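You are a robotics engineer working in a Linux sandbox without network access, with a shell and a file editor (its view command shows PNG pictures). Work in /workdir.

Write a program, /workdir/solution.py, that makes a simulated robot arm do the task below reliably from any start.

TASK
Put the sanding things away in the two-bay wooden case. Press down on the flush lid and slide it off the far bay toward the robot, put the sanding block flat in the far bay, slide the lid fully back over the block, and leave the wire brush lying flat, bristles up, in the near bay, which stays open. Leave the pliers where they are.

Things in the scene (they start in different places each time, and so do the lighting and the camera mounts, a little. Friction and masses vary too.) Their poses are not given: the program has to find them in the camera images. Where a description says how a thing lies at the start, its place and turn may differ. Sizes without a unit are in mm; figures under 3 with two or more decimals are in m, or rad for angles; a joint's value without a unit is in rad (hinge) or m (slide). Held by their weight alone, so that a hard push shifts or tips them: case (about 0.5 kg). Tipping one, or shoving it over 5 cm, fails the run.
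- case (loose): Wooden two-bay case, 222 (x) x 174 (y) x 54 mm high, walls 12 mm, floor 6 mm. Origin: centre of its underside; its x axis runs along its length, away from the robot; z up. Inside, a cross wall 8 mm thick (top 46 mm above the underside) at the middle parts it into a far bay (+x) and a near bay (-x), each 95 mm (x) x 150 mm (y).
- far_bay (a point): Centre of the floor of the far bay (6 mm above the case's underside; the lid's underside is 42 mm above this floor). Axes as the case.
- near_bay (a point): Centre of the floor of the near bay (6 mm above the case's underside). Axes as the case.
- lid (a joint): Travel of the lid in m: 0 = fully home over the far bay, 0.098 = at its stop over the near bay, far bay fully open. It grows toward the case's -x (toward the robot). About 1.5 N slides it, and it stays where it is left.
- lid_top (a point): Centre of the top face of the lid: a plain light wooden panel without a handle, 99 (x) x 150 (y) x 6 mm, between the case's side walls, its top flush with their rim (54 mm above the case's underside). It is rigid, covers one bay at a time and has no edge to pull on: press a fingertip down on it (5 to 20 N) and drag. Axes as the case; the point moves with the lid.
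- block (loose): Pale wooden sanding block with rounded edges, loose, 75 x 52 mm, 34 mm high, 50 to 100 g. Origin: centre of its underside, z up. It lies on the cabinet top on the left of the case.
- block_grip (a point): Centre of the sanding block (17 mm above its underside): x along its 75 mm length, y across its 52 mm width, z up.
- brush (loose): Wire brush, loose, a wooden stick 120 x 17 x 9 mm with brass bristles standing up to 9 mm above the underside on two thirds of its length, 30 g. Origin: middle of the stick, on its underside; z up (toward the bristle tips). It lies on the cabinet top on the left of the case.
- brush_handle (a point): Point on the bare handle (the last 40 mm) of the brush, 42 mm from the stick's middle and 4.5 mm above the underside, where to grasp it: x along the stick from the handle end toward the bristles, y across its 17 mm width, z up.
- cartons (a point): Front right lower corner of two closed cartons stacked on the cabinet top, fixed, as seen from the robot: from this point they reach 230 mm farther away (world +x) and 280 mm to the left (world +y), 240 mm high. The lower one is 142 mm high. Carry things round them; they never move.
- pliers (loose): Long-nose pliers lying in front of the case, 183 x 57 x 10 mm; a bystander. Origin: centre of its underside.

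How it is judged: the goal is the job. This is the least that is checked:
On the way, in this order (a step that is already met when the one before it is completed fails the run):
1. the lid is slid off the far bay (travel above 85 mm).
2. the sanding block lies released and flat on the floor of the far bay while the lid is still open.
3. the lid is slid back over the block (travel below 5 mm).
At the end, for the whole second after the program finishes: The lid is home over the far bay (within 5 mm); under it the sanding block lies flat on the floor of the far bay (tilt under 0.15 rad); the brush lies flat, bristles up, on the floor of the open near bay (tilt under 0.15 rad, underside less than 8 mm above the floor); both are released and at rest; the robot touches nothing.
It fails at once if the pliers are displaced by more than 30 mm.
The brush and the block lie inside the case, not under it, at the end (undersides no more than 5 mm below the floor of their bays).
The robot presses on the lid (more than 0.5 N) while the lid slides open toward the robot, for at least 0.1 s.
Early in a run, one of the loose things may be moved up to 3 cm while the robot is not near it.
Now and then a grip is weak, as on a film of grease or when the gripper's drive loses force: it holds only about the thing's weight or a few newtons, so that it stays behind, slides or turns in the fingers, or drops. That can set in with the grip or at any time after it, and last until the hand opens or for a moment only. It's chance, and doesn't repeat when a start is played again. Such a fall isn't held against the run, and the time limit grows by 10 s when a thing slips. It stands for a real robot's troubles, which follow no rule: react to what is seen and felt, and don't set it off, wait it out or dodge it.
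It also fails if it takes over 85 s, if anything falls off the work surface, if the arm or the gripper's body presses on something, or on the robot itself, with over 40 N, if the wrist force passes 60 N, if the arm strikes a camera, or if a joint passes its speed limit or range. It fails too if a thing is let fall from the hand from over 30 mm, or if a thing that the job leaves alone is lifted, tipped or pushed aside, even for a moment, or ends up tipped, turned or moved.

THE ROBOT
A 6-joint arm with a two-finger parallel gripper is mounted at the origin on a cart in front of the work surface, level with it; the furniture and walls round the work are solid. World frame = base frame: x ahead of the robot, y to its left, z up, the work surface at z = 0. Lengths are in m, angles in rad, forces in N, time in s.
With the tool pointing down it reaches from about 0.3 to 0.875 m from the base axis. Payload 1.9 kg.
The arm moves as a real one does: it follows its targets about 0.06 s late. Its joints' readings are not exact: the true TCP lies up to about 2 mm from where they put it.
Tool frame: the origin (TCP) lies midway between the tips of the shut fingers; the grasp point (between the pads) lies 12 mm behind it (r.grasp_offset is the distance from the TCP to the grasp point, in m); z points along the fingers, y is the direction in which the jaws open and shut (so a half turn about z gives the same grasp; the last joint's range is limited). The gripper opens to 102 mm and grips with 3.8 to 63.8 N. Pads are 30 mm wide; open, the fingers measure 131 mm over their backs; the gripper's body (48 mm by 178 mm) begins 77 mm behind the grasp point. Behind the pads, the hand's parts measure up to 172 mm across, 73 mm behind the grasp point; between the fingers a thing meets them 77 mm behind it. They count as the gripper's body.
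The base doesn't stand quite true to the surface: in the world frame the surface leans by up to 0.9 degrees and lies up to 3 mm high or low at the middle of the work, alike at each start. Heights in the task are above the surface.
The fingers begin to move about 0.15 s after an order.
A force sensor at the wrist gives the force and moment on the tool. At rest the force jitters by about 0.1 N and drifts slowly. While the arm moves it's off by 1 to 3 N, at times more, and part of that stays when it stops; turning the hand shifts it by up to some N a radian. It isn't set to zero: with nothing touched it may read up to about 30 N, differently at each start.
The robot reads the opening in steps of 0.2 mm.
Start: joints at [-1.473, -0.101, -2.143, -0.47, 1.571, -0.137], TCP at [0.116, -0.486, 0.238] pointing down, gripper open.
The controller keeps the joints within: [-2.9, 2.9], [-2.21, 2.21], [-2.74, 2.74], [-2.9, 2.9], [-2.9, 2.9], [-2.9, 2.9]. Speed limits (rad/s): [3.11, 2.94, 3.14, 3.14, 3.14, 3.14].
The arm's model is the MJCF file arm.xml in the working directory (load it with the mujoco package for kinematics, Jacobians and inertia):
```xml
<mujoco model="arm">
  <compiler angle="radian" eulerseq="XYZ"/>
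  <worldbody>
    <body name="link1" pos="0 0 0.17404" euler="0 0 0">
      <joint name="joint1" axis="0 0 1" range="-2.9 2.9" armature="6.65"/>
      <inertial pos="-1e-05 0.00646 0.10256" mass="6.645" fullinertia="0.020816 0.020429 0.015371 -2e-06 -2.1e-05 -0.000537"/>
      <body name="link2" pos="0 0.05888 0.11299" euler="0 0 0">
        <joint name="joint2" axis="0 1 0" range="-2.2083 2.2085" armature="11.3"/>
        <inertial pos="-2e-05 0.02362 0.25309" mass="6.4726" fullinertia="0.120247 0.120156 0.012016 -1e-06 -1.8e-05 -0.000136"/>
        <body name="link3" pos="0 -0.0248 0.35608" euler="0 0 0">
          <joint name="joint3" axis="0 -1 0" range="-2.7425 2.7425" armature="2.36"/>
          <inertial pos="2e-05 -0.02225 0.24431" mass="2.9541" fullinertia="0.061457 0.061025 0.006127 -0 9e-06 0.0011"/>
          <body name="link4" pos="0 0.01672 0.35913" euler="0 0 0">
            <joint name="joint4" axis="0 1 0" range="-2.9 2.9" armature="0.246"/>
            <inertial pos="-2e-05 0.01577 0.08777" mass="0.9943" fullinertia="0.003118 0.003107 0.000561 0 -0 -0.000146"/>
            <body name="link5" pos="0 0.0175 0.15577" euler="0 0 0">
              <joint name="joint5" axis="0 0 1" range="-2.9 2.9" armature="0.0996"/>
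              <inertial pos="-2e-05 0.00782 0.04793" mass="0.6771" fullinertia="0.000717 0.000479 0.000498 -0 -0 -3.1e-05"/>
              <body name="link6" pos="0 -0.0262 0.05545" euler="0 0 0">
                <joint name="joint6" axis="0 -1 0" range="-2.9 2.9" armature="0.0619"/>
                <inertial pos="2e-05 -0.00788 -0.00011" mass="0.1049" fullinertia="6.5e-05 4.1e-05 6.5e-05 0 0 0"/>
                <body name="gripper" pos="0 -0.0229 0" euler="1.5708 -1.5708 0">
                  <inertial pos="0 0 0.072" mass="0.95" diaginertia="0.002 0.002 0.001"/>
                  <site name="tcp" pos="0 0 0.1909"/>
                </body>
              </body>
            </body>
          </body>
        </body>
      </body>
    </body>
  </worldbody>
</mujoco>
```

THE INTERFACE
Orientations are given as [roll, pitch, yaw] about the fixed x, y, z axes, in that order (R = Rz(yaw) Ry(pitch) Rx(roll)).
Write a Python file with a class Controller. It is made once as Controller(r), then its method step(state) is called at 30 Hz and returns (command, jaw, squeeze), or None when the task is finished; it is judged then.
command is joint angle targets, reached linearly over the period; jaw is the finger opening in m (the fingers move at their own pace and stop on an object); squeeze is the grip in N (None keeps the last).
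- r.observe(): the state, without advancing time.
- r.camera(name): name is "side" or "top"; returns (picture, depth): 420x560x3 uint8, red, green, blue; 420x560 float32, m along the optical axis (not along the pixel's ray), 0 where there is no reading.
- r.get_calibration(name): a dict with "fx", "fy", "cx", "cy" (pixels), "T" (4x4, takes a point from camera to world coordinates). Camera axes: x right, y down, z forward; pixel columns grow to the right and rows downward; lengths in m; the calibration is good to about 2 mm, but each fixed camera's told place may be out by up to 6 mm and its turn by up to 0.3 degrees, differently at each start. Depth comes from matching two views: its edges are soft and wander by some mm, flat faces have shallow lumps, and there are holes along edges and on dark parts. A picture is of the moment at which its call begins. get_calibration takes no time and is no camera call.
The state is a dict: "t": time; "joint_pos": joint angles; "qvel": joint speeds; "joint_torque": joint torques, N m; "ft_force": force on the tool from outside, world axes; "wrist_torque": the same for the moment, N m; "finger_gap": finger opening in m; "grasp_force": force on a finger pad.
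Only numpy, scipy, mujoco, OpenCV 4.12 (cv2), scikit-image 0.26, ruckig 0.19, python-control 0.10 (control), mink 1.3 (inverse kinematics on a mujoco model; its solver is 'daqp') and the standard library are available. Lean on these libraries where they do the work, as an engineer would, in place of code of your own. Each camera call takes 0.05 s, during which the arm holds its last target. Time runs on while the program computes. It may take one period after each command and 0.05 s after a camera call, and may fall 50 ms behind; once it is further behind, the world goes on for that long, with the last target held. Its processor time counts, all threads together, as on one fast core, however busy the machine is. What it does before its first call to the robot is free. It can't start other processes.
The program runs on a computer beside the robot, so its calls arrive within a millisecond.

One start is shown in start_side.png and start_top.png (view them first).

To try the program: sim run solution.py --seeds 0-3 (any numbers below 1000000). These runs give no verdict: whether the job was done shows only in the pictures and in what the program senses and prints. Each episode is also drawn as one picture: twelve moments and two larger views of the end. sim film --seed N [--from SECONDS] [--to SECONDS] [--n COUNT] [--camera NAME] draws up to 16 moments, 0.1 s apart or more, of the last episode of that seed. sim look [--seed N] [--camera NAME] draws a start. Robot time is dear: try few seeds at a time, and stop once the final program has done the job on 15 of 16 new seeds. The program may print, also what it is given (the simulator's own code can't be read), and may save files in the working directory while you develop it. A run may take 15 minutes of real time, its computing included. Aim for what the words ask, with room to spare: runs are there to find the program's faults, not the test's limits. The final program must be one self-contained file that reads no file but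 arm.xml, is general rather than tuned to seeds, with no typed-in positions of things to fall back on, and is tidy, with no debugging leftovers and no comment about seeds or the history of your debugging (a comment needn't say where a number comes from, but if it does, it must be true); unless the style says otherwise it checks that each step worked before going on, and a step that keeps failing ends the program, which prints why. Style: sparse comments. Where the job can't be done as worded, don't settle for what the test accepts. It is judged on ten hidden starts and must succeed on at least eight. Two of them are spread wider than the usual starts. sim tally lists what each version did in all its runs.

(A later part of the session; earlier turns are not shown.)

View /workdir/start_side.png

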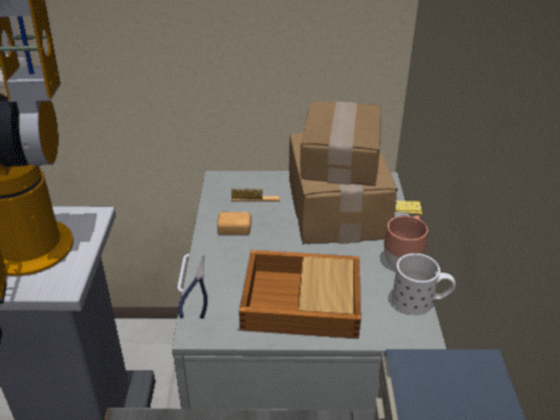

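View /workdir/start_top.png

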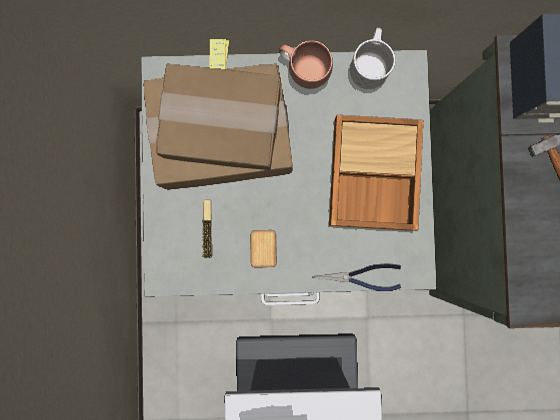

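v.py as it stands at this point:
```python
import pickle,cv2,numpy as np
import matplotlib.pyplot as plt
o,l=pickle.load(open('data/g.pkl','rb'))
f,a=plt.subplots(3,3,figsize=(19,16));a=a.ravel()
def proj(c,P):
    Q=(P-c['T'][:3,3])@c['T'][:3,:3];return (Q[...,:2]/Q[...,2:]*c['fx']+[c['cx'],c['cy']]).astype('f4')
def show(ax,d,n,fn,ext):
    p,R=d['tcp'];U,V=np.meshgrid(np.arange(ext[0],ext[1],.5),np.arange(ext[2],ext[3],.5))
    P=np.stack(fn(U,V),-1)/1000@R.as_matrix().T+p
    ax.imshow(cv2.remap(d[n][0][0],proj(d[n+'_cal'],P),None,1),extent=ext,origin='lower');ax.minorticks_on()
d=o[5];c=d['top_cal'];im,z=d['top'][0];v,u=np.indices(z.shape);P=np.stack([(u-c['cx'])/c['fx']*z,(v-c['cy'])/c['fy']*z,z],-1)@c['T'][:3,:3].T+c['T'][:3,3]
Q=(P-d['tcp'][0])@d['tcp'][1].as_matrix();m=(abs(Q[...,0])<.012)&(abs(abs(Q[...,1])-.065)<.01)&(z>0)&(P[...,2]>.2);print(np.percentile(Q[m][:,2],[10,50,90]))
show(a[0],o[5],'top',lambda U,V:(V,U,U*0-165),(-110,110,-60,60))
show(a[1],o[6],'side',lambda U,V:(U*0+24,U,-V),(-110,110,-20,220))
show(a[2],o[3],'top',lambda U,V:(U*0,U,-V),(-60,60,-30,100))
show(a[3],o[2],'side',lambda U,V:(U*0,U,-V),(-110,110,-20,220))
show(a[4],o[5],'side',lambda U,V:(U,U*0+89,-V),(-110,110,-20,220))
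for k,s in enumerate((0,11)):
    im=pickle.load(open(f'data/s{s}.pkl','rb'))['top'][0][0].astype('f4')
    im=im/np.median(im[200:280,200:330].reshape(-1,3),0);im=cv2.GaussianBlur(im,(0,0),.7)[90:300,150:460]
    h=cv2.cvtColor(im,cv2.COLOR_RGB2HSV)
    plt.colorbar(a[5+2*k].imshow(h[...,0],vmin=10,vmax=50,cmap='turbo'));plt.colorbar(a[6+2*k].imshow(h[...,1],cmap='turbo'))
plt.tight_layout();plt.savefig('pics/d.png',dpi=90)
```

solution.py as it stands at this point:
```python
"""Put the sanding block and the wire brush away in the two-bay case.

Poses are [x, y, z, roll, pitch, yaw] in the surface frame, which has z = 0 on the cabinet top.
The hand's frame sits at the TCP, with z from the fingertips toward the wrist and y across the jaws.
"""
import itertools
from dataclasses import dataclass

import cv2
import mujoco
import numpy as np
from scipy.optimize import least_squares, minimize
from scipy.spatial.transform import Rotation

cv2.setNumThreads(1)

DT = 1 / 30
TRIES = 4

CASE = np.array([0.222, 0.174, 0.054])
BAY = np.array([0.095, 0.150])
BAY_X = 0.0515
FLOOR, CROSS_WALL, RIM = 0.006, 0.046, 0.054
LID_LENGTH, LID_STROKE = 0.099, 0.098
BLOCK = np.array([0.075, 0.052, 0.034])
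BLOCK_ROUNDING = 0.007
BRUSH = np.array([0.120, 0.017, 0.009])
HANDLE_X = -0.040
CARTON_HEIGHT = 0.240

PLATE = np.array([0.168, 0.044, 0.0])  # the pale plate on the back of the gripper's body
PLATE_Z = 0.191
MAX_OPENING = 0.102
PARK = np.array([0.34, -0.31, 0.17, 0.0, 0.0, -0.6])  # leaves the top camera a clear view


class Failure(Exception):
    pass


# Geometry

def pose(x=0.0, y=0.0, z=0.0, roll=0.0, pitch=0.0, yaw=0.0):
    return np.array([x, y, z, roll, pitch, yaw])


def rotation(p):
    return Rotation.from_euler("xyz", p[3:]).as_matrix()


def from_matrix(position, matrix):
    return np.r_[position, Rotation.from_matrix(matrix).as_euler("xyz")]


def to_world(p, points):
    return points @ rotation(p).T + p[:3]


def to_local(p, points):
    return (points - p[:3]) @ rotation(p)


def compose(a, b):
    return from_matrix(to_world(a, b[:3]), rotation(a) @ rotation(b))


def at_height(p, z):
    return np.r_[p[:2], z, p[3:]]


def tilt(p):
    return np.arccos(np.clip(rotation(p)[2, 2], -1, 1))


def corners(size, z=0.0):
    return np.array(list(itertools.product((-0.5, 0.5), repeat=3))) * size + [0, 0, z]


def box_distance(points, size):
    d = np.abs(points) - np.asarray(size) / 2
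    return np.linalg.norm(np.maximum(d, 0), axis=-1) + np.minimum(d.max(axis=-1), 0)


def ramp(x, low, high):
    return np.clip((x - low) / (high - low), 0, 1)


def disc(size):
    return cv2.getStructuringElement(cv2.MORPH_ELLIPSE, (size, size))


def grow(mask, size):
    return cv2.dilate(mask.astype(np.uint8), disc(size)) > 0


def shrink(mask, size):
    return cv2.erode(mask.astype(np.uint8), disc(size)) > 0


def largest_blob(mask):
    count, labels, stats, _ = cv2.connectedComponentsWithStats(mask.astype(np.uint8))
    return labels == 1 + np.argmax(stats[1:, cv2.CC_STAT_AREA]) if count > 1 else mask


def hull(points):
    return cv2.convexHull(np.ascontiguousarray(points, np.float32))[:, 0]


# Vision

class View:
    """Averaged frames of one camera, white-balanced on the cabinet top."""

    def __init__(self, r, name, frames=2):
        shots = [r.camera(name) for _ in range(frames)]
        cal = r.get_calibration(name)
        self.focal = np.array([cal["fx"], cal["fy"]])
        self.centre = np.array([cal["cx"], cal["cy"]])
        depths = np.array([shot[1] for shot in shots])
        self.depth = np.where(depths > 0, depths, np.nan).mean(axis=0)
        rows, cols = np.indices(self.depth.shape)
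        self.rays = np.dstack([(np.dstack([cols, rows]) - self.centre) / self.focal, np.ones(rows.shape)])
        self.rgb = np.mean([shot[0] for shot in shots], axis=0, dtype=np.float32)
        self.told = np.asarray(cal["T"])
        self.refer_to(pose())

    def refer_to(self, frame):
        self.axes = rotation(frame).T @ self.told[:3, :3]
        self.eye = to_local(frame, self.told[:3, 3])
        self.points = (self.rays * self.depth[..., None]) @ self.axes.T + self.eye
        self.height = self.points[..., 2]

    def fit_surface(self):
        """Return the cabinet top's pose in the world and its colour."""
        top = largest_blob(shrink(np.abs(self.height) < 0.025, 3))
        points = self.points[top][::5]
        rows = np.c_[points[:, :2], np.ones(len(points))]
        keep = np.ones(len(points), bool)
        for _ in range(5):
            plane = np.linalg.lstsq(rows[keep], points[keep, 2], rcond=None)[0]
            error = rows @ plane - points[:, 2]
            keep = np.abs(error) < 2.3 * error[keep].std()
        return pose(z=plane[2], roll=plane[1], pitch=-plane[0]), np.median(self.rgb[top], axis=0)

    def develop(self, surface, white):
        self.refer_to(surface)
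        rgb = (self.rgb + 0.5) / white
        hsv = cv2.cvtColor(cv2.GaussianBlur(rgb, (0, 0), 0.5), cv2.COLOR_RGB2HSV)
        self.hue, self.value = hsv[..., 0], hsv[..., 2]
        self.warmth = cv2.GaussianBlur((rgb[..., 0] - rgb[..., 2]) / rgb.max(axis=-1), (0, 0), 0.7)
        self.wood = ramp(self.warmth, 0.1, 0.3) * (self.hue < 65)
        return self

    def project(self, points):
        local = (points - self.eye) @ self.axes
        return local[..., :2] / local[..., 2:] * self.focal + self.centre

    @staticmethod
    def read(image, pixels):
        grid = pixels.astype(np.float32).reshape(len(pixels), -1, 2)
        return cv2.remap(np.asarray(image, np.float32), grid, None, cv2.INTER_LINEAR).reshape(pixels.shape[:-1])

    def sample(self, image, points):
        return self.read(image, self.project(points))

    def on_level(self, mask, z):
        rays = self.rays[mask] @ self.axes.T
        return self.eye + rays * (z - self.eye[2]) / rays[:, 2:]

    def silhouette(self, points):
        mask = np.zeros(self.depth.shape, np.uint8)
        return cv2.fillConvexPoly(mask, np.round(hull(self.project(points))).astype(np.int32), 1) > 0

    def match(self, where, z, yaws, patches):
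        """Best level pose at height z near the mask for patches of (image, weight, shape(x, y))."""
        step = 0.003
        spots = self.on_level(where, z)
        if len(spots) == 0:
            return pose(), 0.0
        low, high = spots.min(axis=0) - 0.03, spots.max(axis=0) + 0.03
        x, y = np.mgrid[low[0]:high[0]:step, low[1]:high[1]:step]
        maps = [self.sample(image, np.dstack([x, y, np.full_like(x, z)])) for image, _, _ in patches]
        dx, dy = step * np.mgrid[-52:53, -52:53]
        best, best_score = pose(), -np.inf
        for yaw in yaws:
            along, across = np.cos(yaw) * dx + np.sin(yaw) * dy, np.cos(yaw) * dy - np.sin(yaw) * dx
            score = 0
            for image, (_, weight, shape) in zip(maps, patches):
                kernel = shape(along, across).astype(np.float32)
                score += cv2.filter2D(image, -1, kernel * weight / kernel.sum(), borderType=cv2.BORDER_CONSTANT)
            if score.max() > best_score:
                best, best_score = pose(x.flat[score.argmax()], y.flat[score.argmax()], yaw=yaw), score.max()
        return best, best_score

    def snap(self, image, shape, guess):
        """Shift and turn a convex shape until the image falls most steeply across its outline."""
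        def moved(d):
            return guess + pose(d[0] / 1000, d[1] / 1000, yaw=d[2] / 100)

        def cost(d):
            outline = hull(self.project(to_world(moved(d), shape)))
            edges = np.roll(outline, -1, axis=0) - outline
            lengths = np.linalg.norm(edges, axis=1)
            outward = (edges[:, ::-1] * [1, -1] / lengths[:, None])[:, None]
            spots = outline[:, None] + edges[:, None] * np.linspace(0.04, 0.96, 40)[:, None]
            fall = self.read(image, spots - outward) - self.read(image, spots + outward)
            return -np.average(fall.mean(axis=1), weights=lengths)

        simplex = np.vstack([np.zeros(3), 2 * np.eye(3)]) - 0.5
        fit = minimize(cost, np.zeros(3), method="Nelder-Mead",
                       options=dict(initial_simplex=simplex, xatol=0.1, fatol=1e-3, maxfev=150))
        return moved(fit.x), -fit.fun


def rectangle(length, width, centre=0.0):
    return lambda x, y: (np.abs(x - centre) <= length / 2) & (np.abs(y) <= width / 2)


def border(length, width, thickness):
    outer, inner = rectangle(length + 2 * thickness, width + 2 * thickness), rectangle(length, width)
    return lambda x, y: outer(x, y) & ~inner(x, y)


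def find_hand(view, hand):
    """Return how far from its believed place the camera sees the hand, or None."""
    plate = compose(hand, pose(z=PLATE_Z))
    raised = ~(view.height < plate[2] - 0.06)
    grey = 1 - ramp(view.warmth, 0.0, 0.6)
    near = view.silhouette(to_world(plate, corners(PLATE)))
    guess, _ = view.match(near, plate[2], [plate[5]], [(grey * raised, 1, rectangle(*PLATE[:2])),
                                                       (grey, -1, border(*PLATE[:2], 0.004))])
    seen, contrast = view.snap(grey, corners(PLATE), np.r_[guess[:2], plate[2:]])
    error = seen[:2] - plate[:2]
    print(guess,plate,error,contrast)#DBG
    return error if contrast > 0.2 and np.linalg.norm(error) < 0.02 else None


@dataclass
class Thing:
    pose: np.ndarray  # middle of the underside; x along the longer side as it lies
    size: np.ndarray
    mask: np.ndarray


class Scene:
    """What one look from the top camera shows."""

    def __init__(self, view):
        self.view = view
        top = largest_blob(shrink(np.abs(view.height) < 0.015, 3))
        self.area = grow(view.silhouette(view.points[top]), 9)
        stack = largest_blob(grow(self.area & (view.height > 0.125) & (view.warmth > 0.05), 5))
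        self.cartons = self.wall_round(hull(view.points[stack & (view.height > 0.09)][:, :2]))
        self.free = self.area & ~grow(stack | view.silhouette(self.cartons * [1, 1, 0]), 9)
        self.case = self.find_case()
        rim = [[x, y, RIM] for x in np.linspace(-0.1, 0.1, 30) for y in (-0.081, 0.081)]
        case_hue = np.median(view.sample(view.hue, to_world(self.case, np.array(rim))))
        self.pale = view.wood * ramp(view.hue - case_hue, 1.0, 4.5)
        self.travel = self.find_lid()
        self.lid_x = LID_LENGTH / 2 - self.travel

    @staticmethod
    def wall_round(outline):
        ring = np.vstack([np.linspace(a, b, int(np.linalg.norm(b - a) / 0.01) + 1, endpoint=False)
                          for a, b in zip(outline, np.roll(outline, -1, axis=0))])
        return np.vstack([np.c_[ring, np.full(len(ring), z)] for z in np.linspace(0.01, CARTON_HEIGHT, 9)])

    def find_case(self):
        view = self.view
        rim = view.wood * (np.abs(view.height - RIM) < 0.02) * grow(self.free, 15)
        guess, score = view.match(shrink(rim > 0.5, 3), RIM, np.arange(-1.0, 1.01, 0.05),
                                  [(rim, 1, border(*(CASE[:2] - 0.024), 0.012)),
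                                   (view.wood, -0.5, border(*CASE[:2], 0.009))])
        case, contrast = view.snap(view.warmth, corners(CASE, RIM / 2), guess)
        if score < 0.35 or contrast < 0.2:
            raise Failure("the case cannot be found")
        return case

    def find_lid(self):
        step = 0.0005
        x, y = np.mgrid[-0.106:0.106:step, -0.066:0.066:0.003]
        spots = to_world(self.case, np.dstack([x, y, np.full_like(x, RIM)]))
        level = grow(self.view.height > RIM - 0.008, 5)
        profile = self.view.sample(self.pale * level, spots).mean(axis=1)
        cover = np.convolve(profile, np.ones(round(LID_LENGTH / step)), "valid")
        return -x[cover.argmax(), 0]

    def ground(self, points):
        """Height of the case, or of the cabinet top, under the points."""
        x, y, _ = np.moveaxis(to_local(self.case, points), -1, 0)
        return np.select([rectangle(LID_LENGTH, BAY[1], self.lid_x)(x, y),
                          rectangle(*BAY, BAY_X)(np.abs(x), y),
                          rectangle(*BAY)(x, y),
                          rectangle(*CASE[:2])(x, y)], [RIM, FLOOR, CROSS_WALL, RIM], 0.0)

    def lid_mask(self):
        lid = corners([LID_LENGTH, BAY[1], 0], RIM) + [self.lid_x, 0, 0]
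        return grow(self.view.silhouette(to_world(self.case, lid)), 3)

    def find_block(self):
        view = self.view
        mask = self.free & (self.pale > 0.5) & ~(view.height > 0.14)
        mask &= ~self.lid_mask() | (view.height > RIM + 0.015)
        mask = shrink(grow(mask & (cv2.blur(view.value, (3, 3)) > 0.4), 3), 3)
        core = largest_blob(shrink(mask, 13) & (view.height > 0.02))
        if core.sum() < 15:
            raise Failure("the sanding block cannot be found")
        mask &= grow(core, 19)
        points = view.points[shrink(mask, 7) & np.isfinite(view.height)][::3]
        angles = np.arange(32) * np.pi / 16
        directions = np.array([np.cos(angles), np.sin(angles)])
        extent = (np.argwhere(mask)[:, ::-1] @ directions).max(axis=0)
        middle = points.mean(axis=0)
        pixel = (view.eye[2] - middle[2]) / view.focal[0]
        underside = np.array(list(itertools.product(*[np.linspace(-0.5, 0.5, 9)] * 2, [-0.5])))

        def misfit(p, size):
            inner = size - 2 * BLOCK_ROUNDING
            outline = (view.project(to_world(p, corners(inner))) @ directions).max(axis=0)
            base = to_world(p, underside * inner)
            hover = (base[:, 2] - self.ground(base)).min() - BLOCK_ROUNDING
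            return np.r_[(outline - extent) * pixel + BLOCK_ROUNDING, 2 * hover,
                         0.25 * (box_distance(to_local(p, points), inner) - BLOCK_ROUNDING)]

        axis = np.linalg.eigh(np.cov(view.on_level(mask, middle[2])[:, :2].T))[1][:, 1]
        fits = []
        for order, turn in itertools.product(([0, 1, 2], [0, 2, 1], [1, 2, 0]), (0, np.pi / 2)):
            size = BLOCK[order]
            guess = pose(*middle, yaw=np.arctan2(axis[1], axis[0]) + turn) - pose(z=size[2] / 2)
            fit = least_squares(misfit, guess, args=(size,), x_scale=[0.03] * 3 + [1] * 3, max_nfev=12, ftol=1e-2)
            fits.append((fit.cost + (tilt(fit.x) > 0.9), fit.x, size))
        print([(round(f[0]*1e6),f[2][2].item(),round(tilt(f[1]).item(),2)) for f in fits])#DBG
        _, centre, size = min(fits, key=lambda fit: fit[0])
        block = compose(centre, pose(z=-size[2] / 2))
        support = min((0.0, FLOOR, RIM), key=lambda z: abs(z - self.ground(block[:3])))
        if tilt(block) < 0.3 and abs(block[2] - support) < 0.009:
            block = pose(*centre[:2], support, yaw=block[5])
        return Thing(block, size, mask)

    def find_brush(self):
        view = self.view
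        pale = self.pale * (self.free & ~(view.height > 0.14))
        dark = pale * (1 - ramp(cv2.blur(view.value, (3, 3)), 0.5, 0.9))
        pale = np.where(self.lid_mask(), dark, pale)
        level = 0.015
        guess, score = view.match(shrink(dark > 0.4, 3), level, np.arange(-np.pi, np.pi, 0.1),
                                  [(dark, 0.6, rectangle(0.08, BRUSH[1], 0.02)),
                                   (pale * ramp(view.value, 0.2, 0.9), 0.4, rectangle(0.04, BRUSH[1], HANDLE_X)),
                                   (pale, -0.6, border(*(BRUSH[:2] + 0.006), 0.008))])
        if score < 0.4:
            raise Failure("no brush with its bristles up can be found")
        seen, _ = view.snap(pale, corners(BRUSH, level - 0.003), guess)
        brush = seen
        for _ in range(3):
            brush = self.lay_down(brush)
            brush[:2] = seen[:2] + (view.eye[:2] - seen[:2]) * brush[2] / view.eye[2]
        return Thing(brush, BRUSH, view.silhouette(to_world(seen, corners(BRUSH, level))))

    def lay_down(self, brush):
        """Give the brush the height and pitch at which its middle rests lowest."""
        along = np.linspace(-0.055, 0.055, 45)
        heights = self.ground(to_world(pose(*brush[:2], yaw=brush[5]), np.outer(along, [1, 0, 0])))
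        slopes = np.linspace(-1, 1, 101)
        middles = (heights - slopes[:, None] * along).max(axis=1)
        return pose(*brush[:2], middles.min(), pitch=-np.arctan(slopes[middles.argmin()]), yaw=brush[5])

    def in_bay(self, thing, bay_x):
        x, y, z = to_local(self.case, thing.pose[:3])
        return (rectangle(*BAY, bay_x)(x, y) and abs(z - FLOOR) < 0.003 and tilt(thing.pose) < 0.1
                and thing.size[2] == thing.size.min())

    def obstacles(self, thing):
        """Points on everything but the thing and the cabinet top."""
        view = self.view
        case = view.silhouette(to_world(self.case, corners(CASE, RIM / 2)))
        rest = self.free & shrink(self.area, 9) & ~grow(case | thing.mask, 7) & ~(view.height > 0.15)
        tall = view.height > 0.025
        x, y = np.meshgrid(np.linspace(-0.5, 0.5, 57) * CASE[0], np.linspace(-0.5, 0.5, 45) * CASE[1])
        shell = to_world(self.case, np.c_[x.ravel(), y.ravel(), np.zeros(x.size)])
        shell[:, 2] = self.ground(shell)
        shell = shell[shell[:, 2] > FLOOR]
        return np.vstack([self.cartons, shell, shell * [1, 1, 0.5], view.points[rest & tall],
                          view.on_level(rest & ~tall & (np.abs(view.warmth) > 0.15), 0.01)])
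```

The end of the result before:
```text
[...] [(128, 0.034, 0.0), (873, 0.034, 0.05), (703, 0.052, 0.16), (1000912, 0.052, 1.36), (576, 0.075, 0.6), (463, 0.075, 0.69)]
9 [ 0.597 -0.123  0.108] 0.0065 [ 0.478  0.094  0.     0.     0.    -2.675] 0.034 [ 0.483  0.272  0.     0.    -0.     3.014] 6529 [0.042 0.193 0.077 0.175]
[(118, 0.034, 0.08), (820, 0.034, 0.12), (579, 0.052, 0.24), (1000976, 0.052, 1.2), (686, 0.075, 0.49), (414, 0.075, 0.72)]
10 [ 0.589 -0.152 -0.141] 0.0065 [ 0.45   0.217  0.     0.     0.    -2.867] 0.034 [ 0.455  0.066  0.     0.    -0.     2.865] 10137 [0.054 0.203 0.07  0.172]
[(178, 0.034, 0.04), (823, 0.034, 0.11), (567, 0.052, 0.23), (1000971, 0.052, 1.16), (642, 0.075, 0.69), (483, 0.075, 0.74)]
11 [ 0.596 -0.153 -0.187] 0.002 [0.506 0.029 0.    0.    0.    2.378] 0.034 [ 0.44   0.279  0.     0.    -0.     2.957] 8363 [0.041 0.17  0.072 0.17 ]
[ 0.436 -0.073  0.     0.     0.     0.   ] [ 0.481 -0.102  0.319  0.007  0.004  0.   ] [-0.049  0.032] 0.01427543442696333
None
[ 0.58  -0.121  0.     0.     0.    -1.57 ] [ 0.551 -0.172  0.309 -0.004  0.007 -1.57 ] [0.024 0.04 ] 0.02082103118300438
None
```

```bash
cd /workdir; cat > ed.py <<'E'
class Ed:
    def __enter__(s): s.s=open('solution.py').read(); return s
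    def __call__(s,a,b):
        assert s.s.count(a)==1,(s.s.count(a),a)
        s.s=s.s.replace(a,b)
    def between(s,a,b,new):
        i=s.s.index(a);j=s.s.index(b,i);s.s=s.s[:i]+new+s.s[j:]
    def __exit__(s,t,*a):
        if t is None: open('solution.py','w').write(s.s)
E
python - <<'E'
from ed import Ed
with Ed() as e:
    e("PLATE = np.array([0.168, 0.044, 0.0])","PLATE = np.array([0.044, 0.168, 0.0])")
    e("fit.cost + (tilt(fit.x) > 0.9)","fit.cost * (1 + tilt(fit.x)) + (tilt(fit.x) > 0.9)")
E
OMP_NUM_THREADS=1 python t.py | tail -4; sed -i '/#DBG/d' solution.py
cat >> solution.py <<'E'


# Planning

def smooth_path(waypoints, speed):
    """Sample minimum-jerk legs that overlap, so that the hand does not stop at the corners."""
    points = np.array(waypoints)
    legs = np.diff(points, axis=0)
    lengths = np.linalg.norm(legs[:, :3], axis=1)
    swing = np.diff(np.arctan2(points[:, 1], points[:, 0]))
    turns = np.maximum(np.abs(legs[:, 5] - swing), 2.2 * np.linalg.norm(legs[:, 3:5], axis=1))
    spans = np.max([1.875 * lengths / speed, np.sqrt(1.2 * lengths / speed), 0.95 * turns,
                    np.sqrt(0.5 * turns), np.full(len(legs), DT)], axis=0)
    starts = np.r_[0, np.cumsum(spans[:-1] - 0.35 * np.minimum(spans[:-1], spans[1:]))]
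    u = np.clip((np.arange(DT, starts[-1] + spans[-1] + DT, DT)[:, None] - starts) / spans, 0, 1)
    return points[0] + (u ** 3 * (10 - 15 * u + 6 * u ** 2)) @ legs


def body_distance(local):
    return box_distance(local - [0, 0, 0.14], [0.048, 0.178, 0.11])


def hand_clearance(hand, opening, obstacles):
    local = to_local(hand, obstacles)
    body = body_distance(local).min() - 0.012
    local[:, 1] = np.abs(local[:, 1]) - opening / 2
    pads = box_distance(local - [0, 0.005, 0.0125], [0.03, 0.010, 0.025]).min()
    fingers = box_distance(local - [0, 0.008, 0.055], [0.03, 0.016, 0.06]).min()
    return min(body, pads, fingers)


def route(start, goal, cartons, overhang):
    """Waypoints that take the gripper's body, and a point held out from the hand, round the cartons."""
    def clearance(path):
        axes = Rotation.from_euler("xyz", path[:, 3:]).as_matrix()
        local = (cartons - path[:, None, :3]) @ axes
        return min(body_distance(local).min(), np.linalg.norm(local - overhang, axis=-1).min() - 0.015)

    front, right = cartons[:, :2].min(axis=0)
    order = 1 if start[1] > goal[1] else -1
    left_end, right_end = (start, goal)[::order]
    options = [[left_end, right_end]]
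    for back, aside, share in itertools.product((0.06, 0.09, 0.125), (0.03, 0.08, 0.125), (0.7, 1.0, 0.0)):
        corner = np.r_[front - back, right - aside, (left_end + share * (right_end - left_end))[2:]]
        options += [[left_end, corner, right_end], [left_end, np.r_[corner[0], left_end[1:]], corner, right_end]]
    paths = sorted(((smooth_path(option, 0.5), option) for option in options), key=lambda path: len(path[0]))
    needed = min(0.03, clearance(np.array([start, goal])) - 0.003)
    best, best_room = None, 0.005
    for path, option in paths:
        room = clearance(path[::3])
        if room > best_room:
            best, best_room = option, room
            if room >= needed:
                break
    if best is None:
        raise Failure("there is no way round the cartons")
    return best[::order]


@dataclass
class Transfer:
    pick: np.ndarray
    place: np.ndarray
    grip: np.ndarray  # the hand's pose in the thing's frame
    width: float
    opening: float


def grip_pose(x, y, z, turn, lean):
    """Hand pose with the pads round a point, raised until their corners clear the thing's underside."""
    grip = compose(pose(x, y, z, pitch=lean, yaw=turn), pose(z=-min(z, 0.0115)))
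    return at_height(grip, max(grip[2], TIP_CLEARANCE + 0.015 * abs(np.sin(lean))))


def wrist_turns(pick, place):
    """Of the equal ways to hold the hand, take the one that turns least within the last joint's range."""
    options = []
    for flip in (0, np.pi):
        a, b = compose(pick, pose(yaw=flip)), compose(place, pose(yaw=flip))
        twists = [(p[5] - np.arctan2(p[1], p[0]) + np.pi) % (2 * np.pi) - np.pi for p in (a, b)]
        for p, twist in zip((a, b), twists):
            p[5] = np.arctan2(p[1], p[0]) + twist
        if np.abs(twists).max() < 2.6:
            options.append((abs(a[5] - b[5]) + 0.3 * np.abs(twists).sum(), a, b))
    return min(options, key=lambda option: option[0])[1:] if options else None


def choose_transfer(scene, thing, options):
    """Take the option (cost, grip, width, the thing's goal) that best leaves the hand room at both ends."""
    obstacles = scene.obstacles(thing)
    best, best_cost = None, np.inf
    for cost, grip, width, goal in sorted(options, key=lambda option: option[0]):
        if cost >= best_cost:
            break
        hands = wrist_turns(compose(thing.pose, grip), compose(goal, grip))
        if hands is None or not all(map(comfortable, hands)):
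            continue
        place_room = hand_clearance(hands[1], width + RELEASE_GAP, obstacles)
        for spare in (0.030, 0.020, 0.012):
            opening = min(width + spare, MAX_OPENING)
            room = min(hand_clearance(hands[0], opening, obstacles), place_room, spare / 2)
            total = cost + 1000 * max(0, 0.008 - room) + 2 * tilt(hands[0])
            if room > -0.002 and total < best_cost:
                best, best_cost = Transfer(*hands, grip, width, opening), total
    return best


def comfortable(hand):
    """Whether the hand is upright enough and the wrist neither folded in nor stretched out."""
    wrist = to_world(hand, np.array([0, 0, 0.214]))
    return tilt(hand) < 0.85 and 0.33 < np.hypot(*wrist[:2]) < 0.82


def block_options(scene, block):
    options = []
    for turn, shift, lean in itertools.product((0, np.pi / 2), (0, -0.012, 0.012), LEANS):
        grip = grip_pose(shift * np.cos(turn), shift * np.sin(turn), BLOCK[2] / 2, turn, lean)
        for flip in (0, np.pi):
            goal = compose(scene.case, pose(BAY_X, 0, FLOOR, yaw=flip - turn))
            swing = 1 - np.cos(goal[5] - block.pose[5])
            cost = turn + 150 * abs(shift) + 4 * abs(lean) + 0.5 * swing
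            options.append((cost, grip, BLOCK[0] if turn else BLOCK[1], goal))
    return options


def brush_options(scene, brush):
    options = []
    for x, lean, heading in itertools.product((HANDLE_X, -0.025, 0, 0.025), LEANS, (np.pi / 2, -np.pi / 2)):
        goal = compose(scene.case, pose(-BAY_X, 0, FLOOR, yaw=heading))
        swing = 1 - np.cos(goal[5] - brush.pose[5])
        cost = 100 * (x - HANDLE_X) + 4 * abs(lean) + 0.5 * swing + 0.9 * (heading < 0)
        options.append((cost, grip_pose(x, 0, BRUSH[2] / 2, 0, lean), BRUSH[1], goal))
    return options


# Motion

class Arm:
    """Hand motions in the surface frame, as generators that yield once a control period."""

    FLIP = np.diag([1.0, -1.0, -1.0])

    def __init__(self):
        self.model = mujoco.MjModel.from_xml_path("arm.xml")
        self.data = mujoco.MjData(self.model)
        self.state = self.joints = self.frame = self.hand = None
        self.jaw, self.squeeze = MAX_OPENING, 20.0

    def start(self, surface):
        self.frame = surface.copy()
        self.joints = np.array(self.state["joint_pos"])
        position, axes = self.forward(self.joints)
        self.hand = from_matrix(to_local(self.frame, position), rotation(self.frame).T @ axes)

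    def correct(self, error):
        """Take note that the hand really is at its believed place plus the error."""
        self.hand = self.hand + pose(*error)
        self.frame = compose(self.frame, -pose(*error))

    def forward(self, joints):
        self.data.qpos[:] = joints
        mujoco.mj_kinematics(self.model, self.data)
        mujoco.mj_comPos(self.model, self.data)
        return self.data.site_xpos[0].copy(), self.data.site_xmat[0].reshape(3, 3) @ self.FLIP

    def aim(self, hand):
        goal, goal_axes = to_world(self.frame, hand[:3]), rotation(self.frame) @ rotation(hand)
        joints, jacobian = self.joints.copy(), np.zeros((6, 6))
        for _ in range(4):
            position, axes = self.forward(joints)
            mujoco.mj_jacSite(self.model, self.data, jacobian[:3], jacobian[3:], 0)
            error = np.r_[goal - position, Rotation.from_matrix(goal_axes @ axes.T).as_rotvec()]
            joints += np.linalg.solve(jacobian.T @ jacobian + 1e-6 * np.eye(6), jacobian.T @ error)
        if np.abs(error).max() > 1e-3 or np.any(np.abs(joints) > self.model.jnt_range[:, 1] - 0.02):
            raise Failure("a pose is out of the arm's reach")
        self.hand = hand
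        periods = int(np.abs(joints - self.joints).max() / (MAX_JOINT_SPEED * DT)) + 1
        for self.joints in np.linspace(self.joints, joints, periods + 1)[1:]:
            yield

    @property
    def gap(self):
        return self.state["finger_gap"]

    @property
    def force(self):
        return np.asarray(self.state["ft_force"])

    def wait(self, seconds):
        for _ in range(round(seconds / DT)):
            yield

    def tare(self):
        yield from self.wait(0.13)
        readings = []
        for _ in range(3):
            yield
            readings.append(self.force)
        return np.mean(readings, axis=0)

    def move(self, *waypoints, speed=0.7):
        for hand in smooth_path([self.hand, *waypoints], speed):
            yield from self.aim(hand)

    def lower(self, z, zero, speed=0.16):
        """Go down to z; stop short, ease off and return False if something is in the way."""
        for hand in smooth_path([self.hand, at_height(self.hand, z)], speed):
            if self.force[2] - zero[2] > 7:
                reached = to_local(self.frame, self.forward(self.state["joint_pos"])[0])[2]
                yield from self.aim(at_height(self.hand, reached + 0.002))
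                yield from self.wait(0.15)
                return False
            yield from self.aim(hand)
        return True

    def touch(self, lowest, zero, force=3.0):
        """Creep down until something pushes back; return whether it did."""
        felt = 0
        while felt < 3 and self.hand[2] > lowest:
            pushed = self.force[2] - zero[2] > force
            felt = felt + 1 if pushed else 0
            yield from self.aim(self.hand - pose(z=0 if pushed else 0.012 * DT))
        return felt == 3

    def press(self, path, zero, force):
        """Follow a level path while pressing down with a steady force."""
        for hand in path:
            rise = np.clip(PRESS_GAIN * (self.force[2] - zero[2] - force), -0.0003, 0.0005)
            yield from self.aim(at_height(hand, self.hand[2] + rise))

    def set_jaws(self, opening):
        self.jaw = opening
        yield from self.wait(0.3)
        for _ in range(15):
            before = self.gap
            yield from self.wait(0.1)
            if abs(self.gap - before) < 0.0003:
                break


# The job

class Controller:
    def __init__(self, r):
        self.r = r
        self.arm = Arm()
        self.surface = self.white = self.scene = None
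        self.aligned = False
        self.job = self.run()

    def step(self, state):
        self.arm.state = state
        try:
            next(self.job)
        except StopIteration:
            return None
        except Failure as failure:
            self.say(f"giving up: {failure}")
            return None
        return self.arm.joints, self.arm.jaw, self.arm.squeeze

    def say(self, text):
        print(f"{self.arm.state['t']:5.1f} s  {text}")

    def run(self):
        view = View(self.r, "top")
        self.surface, self.white = view.fit_surface()
        self.arm.start(self.surface)
        self.arm.jaw = 0.0
        yield from self.look()
        yield from self.slide_lid(LID_STROKE)
        yield from self.stow("block", Scene.find_block, block_options, BAY_X)
        yield from self.slide_lid(0.0)
        yield from self.stow("brush", Scene.find_brush, brush_options, -BAY_X)
        yield from self.slide_lid(0.0)
        self.say("done")

    def view(self):
        return View(self.r, "top").develop(self.surface, self.white)

    def look(self):
        yield from self.travel(PARK) if self.scene else self.arm.move(PARK)
        self.scene = Scene(self.view())

    def travel(self, goal, height=TRAVEL_HEIGHT, speed=0.7, overhang=(0, 0, 0)):
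        start, end = (at_height(p, max(p[2], height)) for p in (self.arm.hand, goal))
        yield from self.arm.move(*route(start, end, self.scene.cartons, overhang), goal, speed=speed)

    def slide_lid(self, travel):
        for attempt in itertools.count():
            if abs(self.scene.travel - travel) < 0.003:
                self.say(f"the lid is at {1000 * self.scene.travel:.1f} mm")
                return
            if attempt == TRIES:
                raise Failure(f"the lid sticks at {1000 * self.scene.travel:.0f} mm")
            yield from self.drag_lid(self.scene.travel - travel)
            if not self.aligned:
                yield from self.align()
            yield from self.look()

    def drag_lid(self, distance):
        arm = self.arm
        arm.jaw = 0.0
        lid = compose(self.scene.case, pose(self.scene.lid_x, 0, RIM))
        yield from self.travel(at_height(lid, RIM + (0.008 if self.aligned else 0.016)))
        zero = yield from arm.tare()
        if (yield from arm.touch(RIM - 0.014, zero)):
            yield from arm.press([arm.hand] * 8, zero, LID_FORCE)
            arm.correct([0, 0, RIM - arm.hand[2]])
            end = compose(arm.hand, pose(distance + np.sign(distance) * LID_OVERRUN))
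            yield from arm.press(smooth_path([arm.hand, end], 0.1), zero, LID_FORCE)
            yield from arm.wait(0.1)
        yield from arm.move(at_height(arm.hand, TRAVEL_HEIGHT))

    def align(self):
        """Remove the camera's mounting error by looking at the hand."""
        yield from self.arm.wait(0.2)
        error = find_hand(self.view(), self.arm.hand)
        self.aligned = error is not None
        if self.aligned:
            self.arm.correct(error)
            self.say(f"camera offset {np.round(1000 * error, 1)} mm")
        else:
            self.say("the hand is not recognised; keeping the told camera pose")

    def stow(self, name, find, options, bay_x):
        for attempt in itertools.count():
            thing = find(self.scene)
            if self.scene.in_bay(thing, bay_x):
                self.say(f"the {name} lies flat in its bay")
                return
            if attempt == TRIES:
                raise Failure(f"the {name} is not in its bay after {TRIES} tries")
            transfer = choose_transfer(self.scene, thing, options(self.scene, thing))
            if transfer is None:
                raise Failure(f"there is no room to grip the {name}")
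            trouble = (yield from self.pick(thing, transfer)) or (yield from self.place(thing, transfer))
            if trouble:
                self.say(f"the {name} {trouble}")
            yield from self.look()

    def pick(self, thing, transfer):
        arm = self.arm
        arm.jaw = transfer.opening
        z = transfer.pick[2]
        yield from self.travel(at_height(transfer.pick, max(TRAVEL_HEIGHT, z + 0.05)))
        zero = yield from arm.tare()
        if not (yield from arm.lower(z + 0.005, zero)):
            return "could not be reached"
        if thing.size[2] < 0.02 and (yield from arm.touch(z - 0.008, zero)):
            yield from arm.press([arm.hand] * 4, zero, 2.0)
            z = arm.hand[2] + TIP_CLEARANCE
        yield from arm.move(at_height(arm.hand, z), speed=0.1)
        yield from arm.set_jaws(0.0)
        if abs(arm.gap - transfer.width) > 0.005:
            yield from arm.set_jaws(transfer.opening)
            return "was not gripped squarely"

    def place(self, thing, transfer):
        arm = self.arm
        z = transfer.place[2]
        height = z - FLOOR + RIM + 0.02
        tip = to_local(transfer.grip, thing.size * [0.5, 0, 0])
        yield from self.travel(at_height(transfer.place, height), height, 0.45, tip)
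        zero = yield from arm.tare()
        if arm.gap < 0.004:
            return "slipped out of the fingers"
        if (yield from arm.lower(z + 0.005, zero, 0.1)):
            yield from arm.touch(z - 0.008, zero)
        yield from arm.press([arm.hand] * 4, zero, 2.0)
        yield from arm.set_jaws(transfer.width + RELEASE_GAP)
E
python - <<'E'
from ed import Ed
with Ed() as e:
    e("MAX_OPENING = 0.102\n","""MAX_OPENING = 0.102
MAX_JOINT_SPEED = 2.4
RELEASE_GAP = 0.014
TIP_CLEARANCE = 0.0015
LEANS = (0.0, -0.25, 0.25, -0.5, 0.5)
TRAVEL_HEIGHT = 0.11
LID_FORCE = 9.0
LID_OVERRUN = 0.003
PRESS_GAIN = 1e-5  # m per N and period
""")
E
cat > mk.sh <<'E'
# development wrapper: solution + recording
cat solution.py > dev.py; cat >> dev.py <<'X'

import pickle,time
np.set_printoptions(precision=4,suppress=True,linewidth=200)
_C=Controller;_ct=choose_transfer
def choose_transfer(sc,th,o):
    t=_ct(sc,th,o);print('   thing',th.pose,th.size,t and (t.pick,t.grip,t.opening));return t
_ib=Scene.in_bay
def ib(s,t,b):
    print('   case',s.case[[0,1,5]],'rel',to_local(s.case,t.pose[:3])-[b,0,0],round(t.pose[5]-s.case[5],3));return _ib(s,t,b)
Scene.in_bay=ib
class Rec:
    def __init__(s,r): s.r=r;s.shots=[];s.t=0
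    def camera(s,n): x=s.r.camera(n);s.shots.append((s.t,n,x));return x
    def __getattr__(s,k): return getattr(s.r,k)
class Controller(_C):
    def __init__(s,r): super().__init__(Rec(r));s.log=[]
    def hook(s,st,out,stack): return out
    def step(s,st):
        s.r.t=st['t']
        try: out=super().step(st)
        except Exception:
            import traceback;print(traceback.format_exc());out=None
        g=s.job;stack=[]
        while g is not None and hasattr(g,'gi_code'): stack.append(g.gi_code.co_name);g=g.gi_yieldfrom
        s.log.append(dict(st,hand=s.arm.hand.copy(),stack=stack))
        if out is None:
            f='data/r%d.pkl'%time.time_ns();print(f,'dz',s.arm.frame[2]-s.surface[2])
            pickle.dump((s.log,s.r.shots,{n:s.r.get_calibration(n) for n in('top','side')}),open(f,'wb'))
            return None
        return s.hook(st,out,stack)
X
[ -n "$2" ] && cat $2 >> dev.py
sim run dev.py --seeds $1 | tee out.txt
python - <<'X'
import re,os
for l in open('out.txt'):
    if m:=re.match(r'seed (\d+):',l): s=m[1]
    if m:=re.search(r'data/r\d+.pkl',l): os.rename(m[0],f'data/e{s}.pkl')
X
E
cat > pl.py <<'E'
import pickle,sys,numpy as np,matplotlib.pyplot as plt
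l=pickle.load(open(f'data/e{sys.argv[1]}.pkl','rb'))[0];f0=l[0]
if len(sys.argv)>2: l=[s for s in l if float(sys.argv[2])<s['t']<float(sys.argv[3])]
f,a=plt.subplots(5,figsize=(20,12),sharex=True);t=[s['t'] for s in l]
for x,y in zip(a,(lambda s:s['ft_force']-f0['ft_force'],lambda s:s['wrist_torque'],lambda s:s['hand'][2],lambda s:s['finger_gap'],lambda s:s['grasp_force'])): x.plot(t,[y(s) for s in l]);x.grid()
plt.tight_layout();plt.savefig('pics/d.png',dpi=90)
E
bash mk.sh 0; python pl.py 0
```

View /workdir/pics/d.png

```text
[ 0.486 -0.102  0.     0.     0.     0.   ] [ 0.481 -0.102  0.319  0.007  0.004  0.   ] [ 0.004 -0.   ] 0.4563858211040497
[ 0.004 -0.   ]
[ 0.554 -0.171  0.     0.     0.    -1.57 ] [ 0.551 -0.172  0.309 -0.004  0.007 -1.57 ] [ 0.004 -0.   ] 0.2925986647605896
[ 0.004 -0.   ]
seed 0: ran (42.2 s, 2.17 s of it while the program computed)
  peaks (forces smoothed over 0.04 s; joint_speed as a share of its limit): {'wrist_N': 49.22, 'joint_speed': 0.64}
  printed:
      7.2 s  camera offset [3.3 1.1] mm
      8.2 s  the lid is at 98.0 mm
       case [ 0.5862 -0.1452 -0.2001] rel [-0.249   0.2874  0.    ] -2.831
       thing [ 0.4498  0.1757  0.      0.      0.     -3.0307] [0.075 0.052 0.034] (array([0.4498, 0.1757, 0.0055, 0.    , 0.    , 0.1109]), array([0.    , 0.    , 0.0055, 0.    , 0.    , 0.    ]), np.float64(0.08199999999999999))
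       case [ 0.5862 -0.1451 -0.2003] rel [-0.0005 -0.0027  0.006 ] 3.142
     17.3 s  the block lies flat in its bay
     23.2 s  the lid is at 0.5 mm
       case [ 0.5914 -0.1483 -0.2015] rel [-0.0991  0.147   0.    ] 3.026
       thing [ 0.4733  0.0259  0.      0.     -0.      2.8244] [0.12  0.017 0.009] (array([ 0.5113,  0.0134,  0.0015,  0.    ,  0.    , -0.3172]), array([-0.04  ,  0.    ,  0.0015,  0.    ,  0.    ,  0.    ]), np.float64(0.047))
     29.1 s  the brush slipped out of the fingers
       case [ 0.5912 -0.1483 -0.2011] rel [-0.1038  0.1461  0.    ] 3.026
       thing [ 0.4683  0.0259  0.      0.     -0.      2.8246] [0.12  0.017 0.009] (array([ 0.5063,  0.0134,  0.0015,  0.    ,  0.    , -0.317 ]), array([-0.04  ,  0.    ,  0.0015,  0.    ,  0.    ,  0.    ]), np.float64(0.047))
       case [ 0.5913 -0.1483 -0.2016] rel [ 0.002  -0.0002  0.006 ] 1.55
     40.4 s  the brush lies flat in its bay
     40.4 s  the lid is at 0.5 mm
     40.4 s  done
    data/r1799216953095070706.pkl dz -0.003982771205163975
seed 0 drawn, picture: /workdir/pics/film_14_0.png
1 run
```

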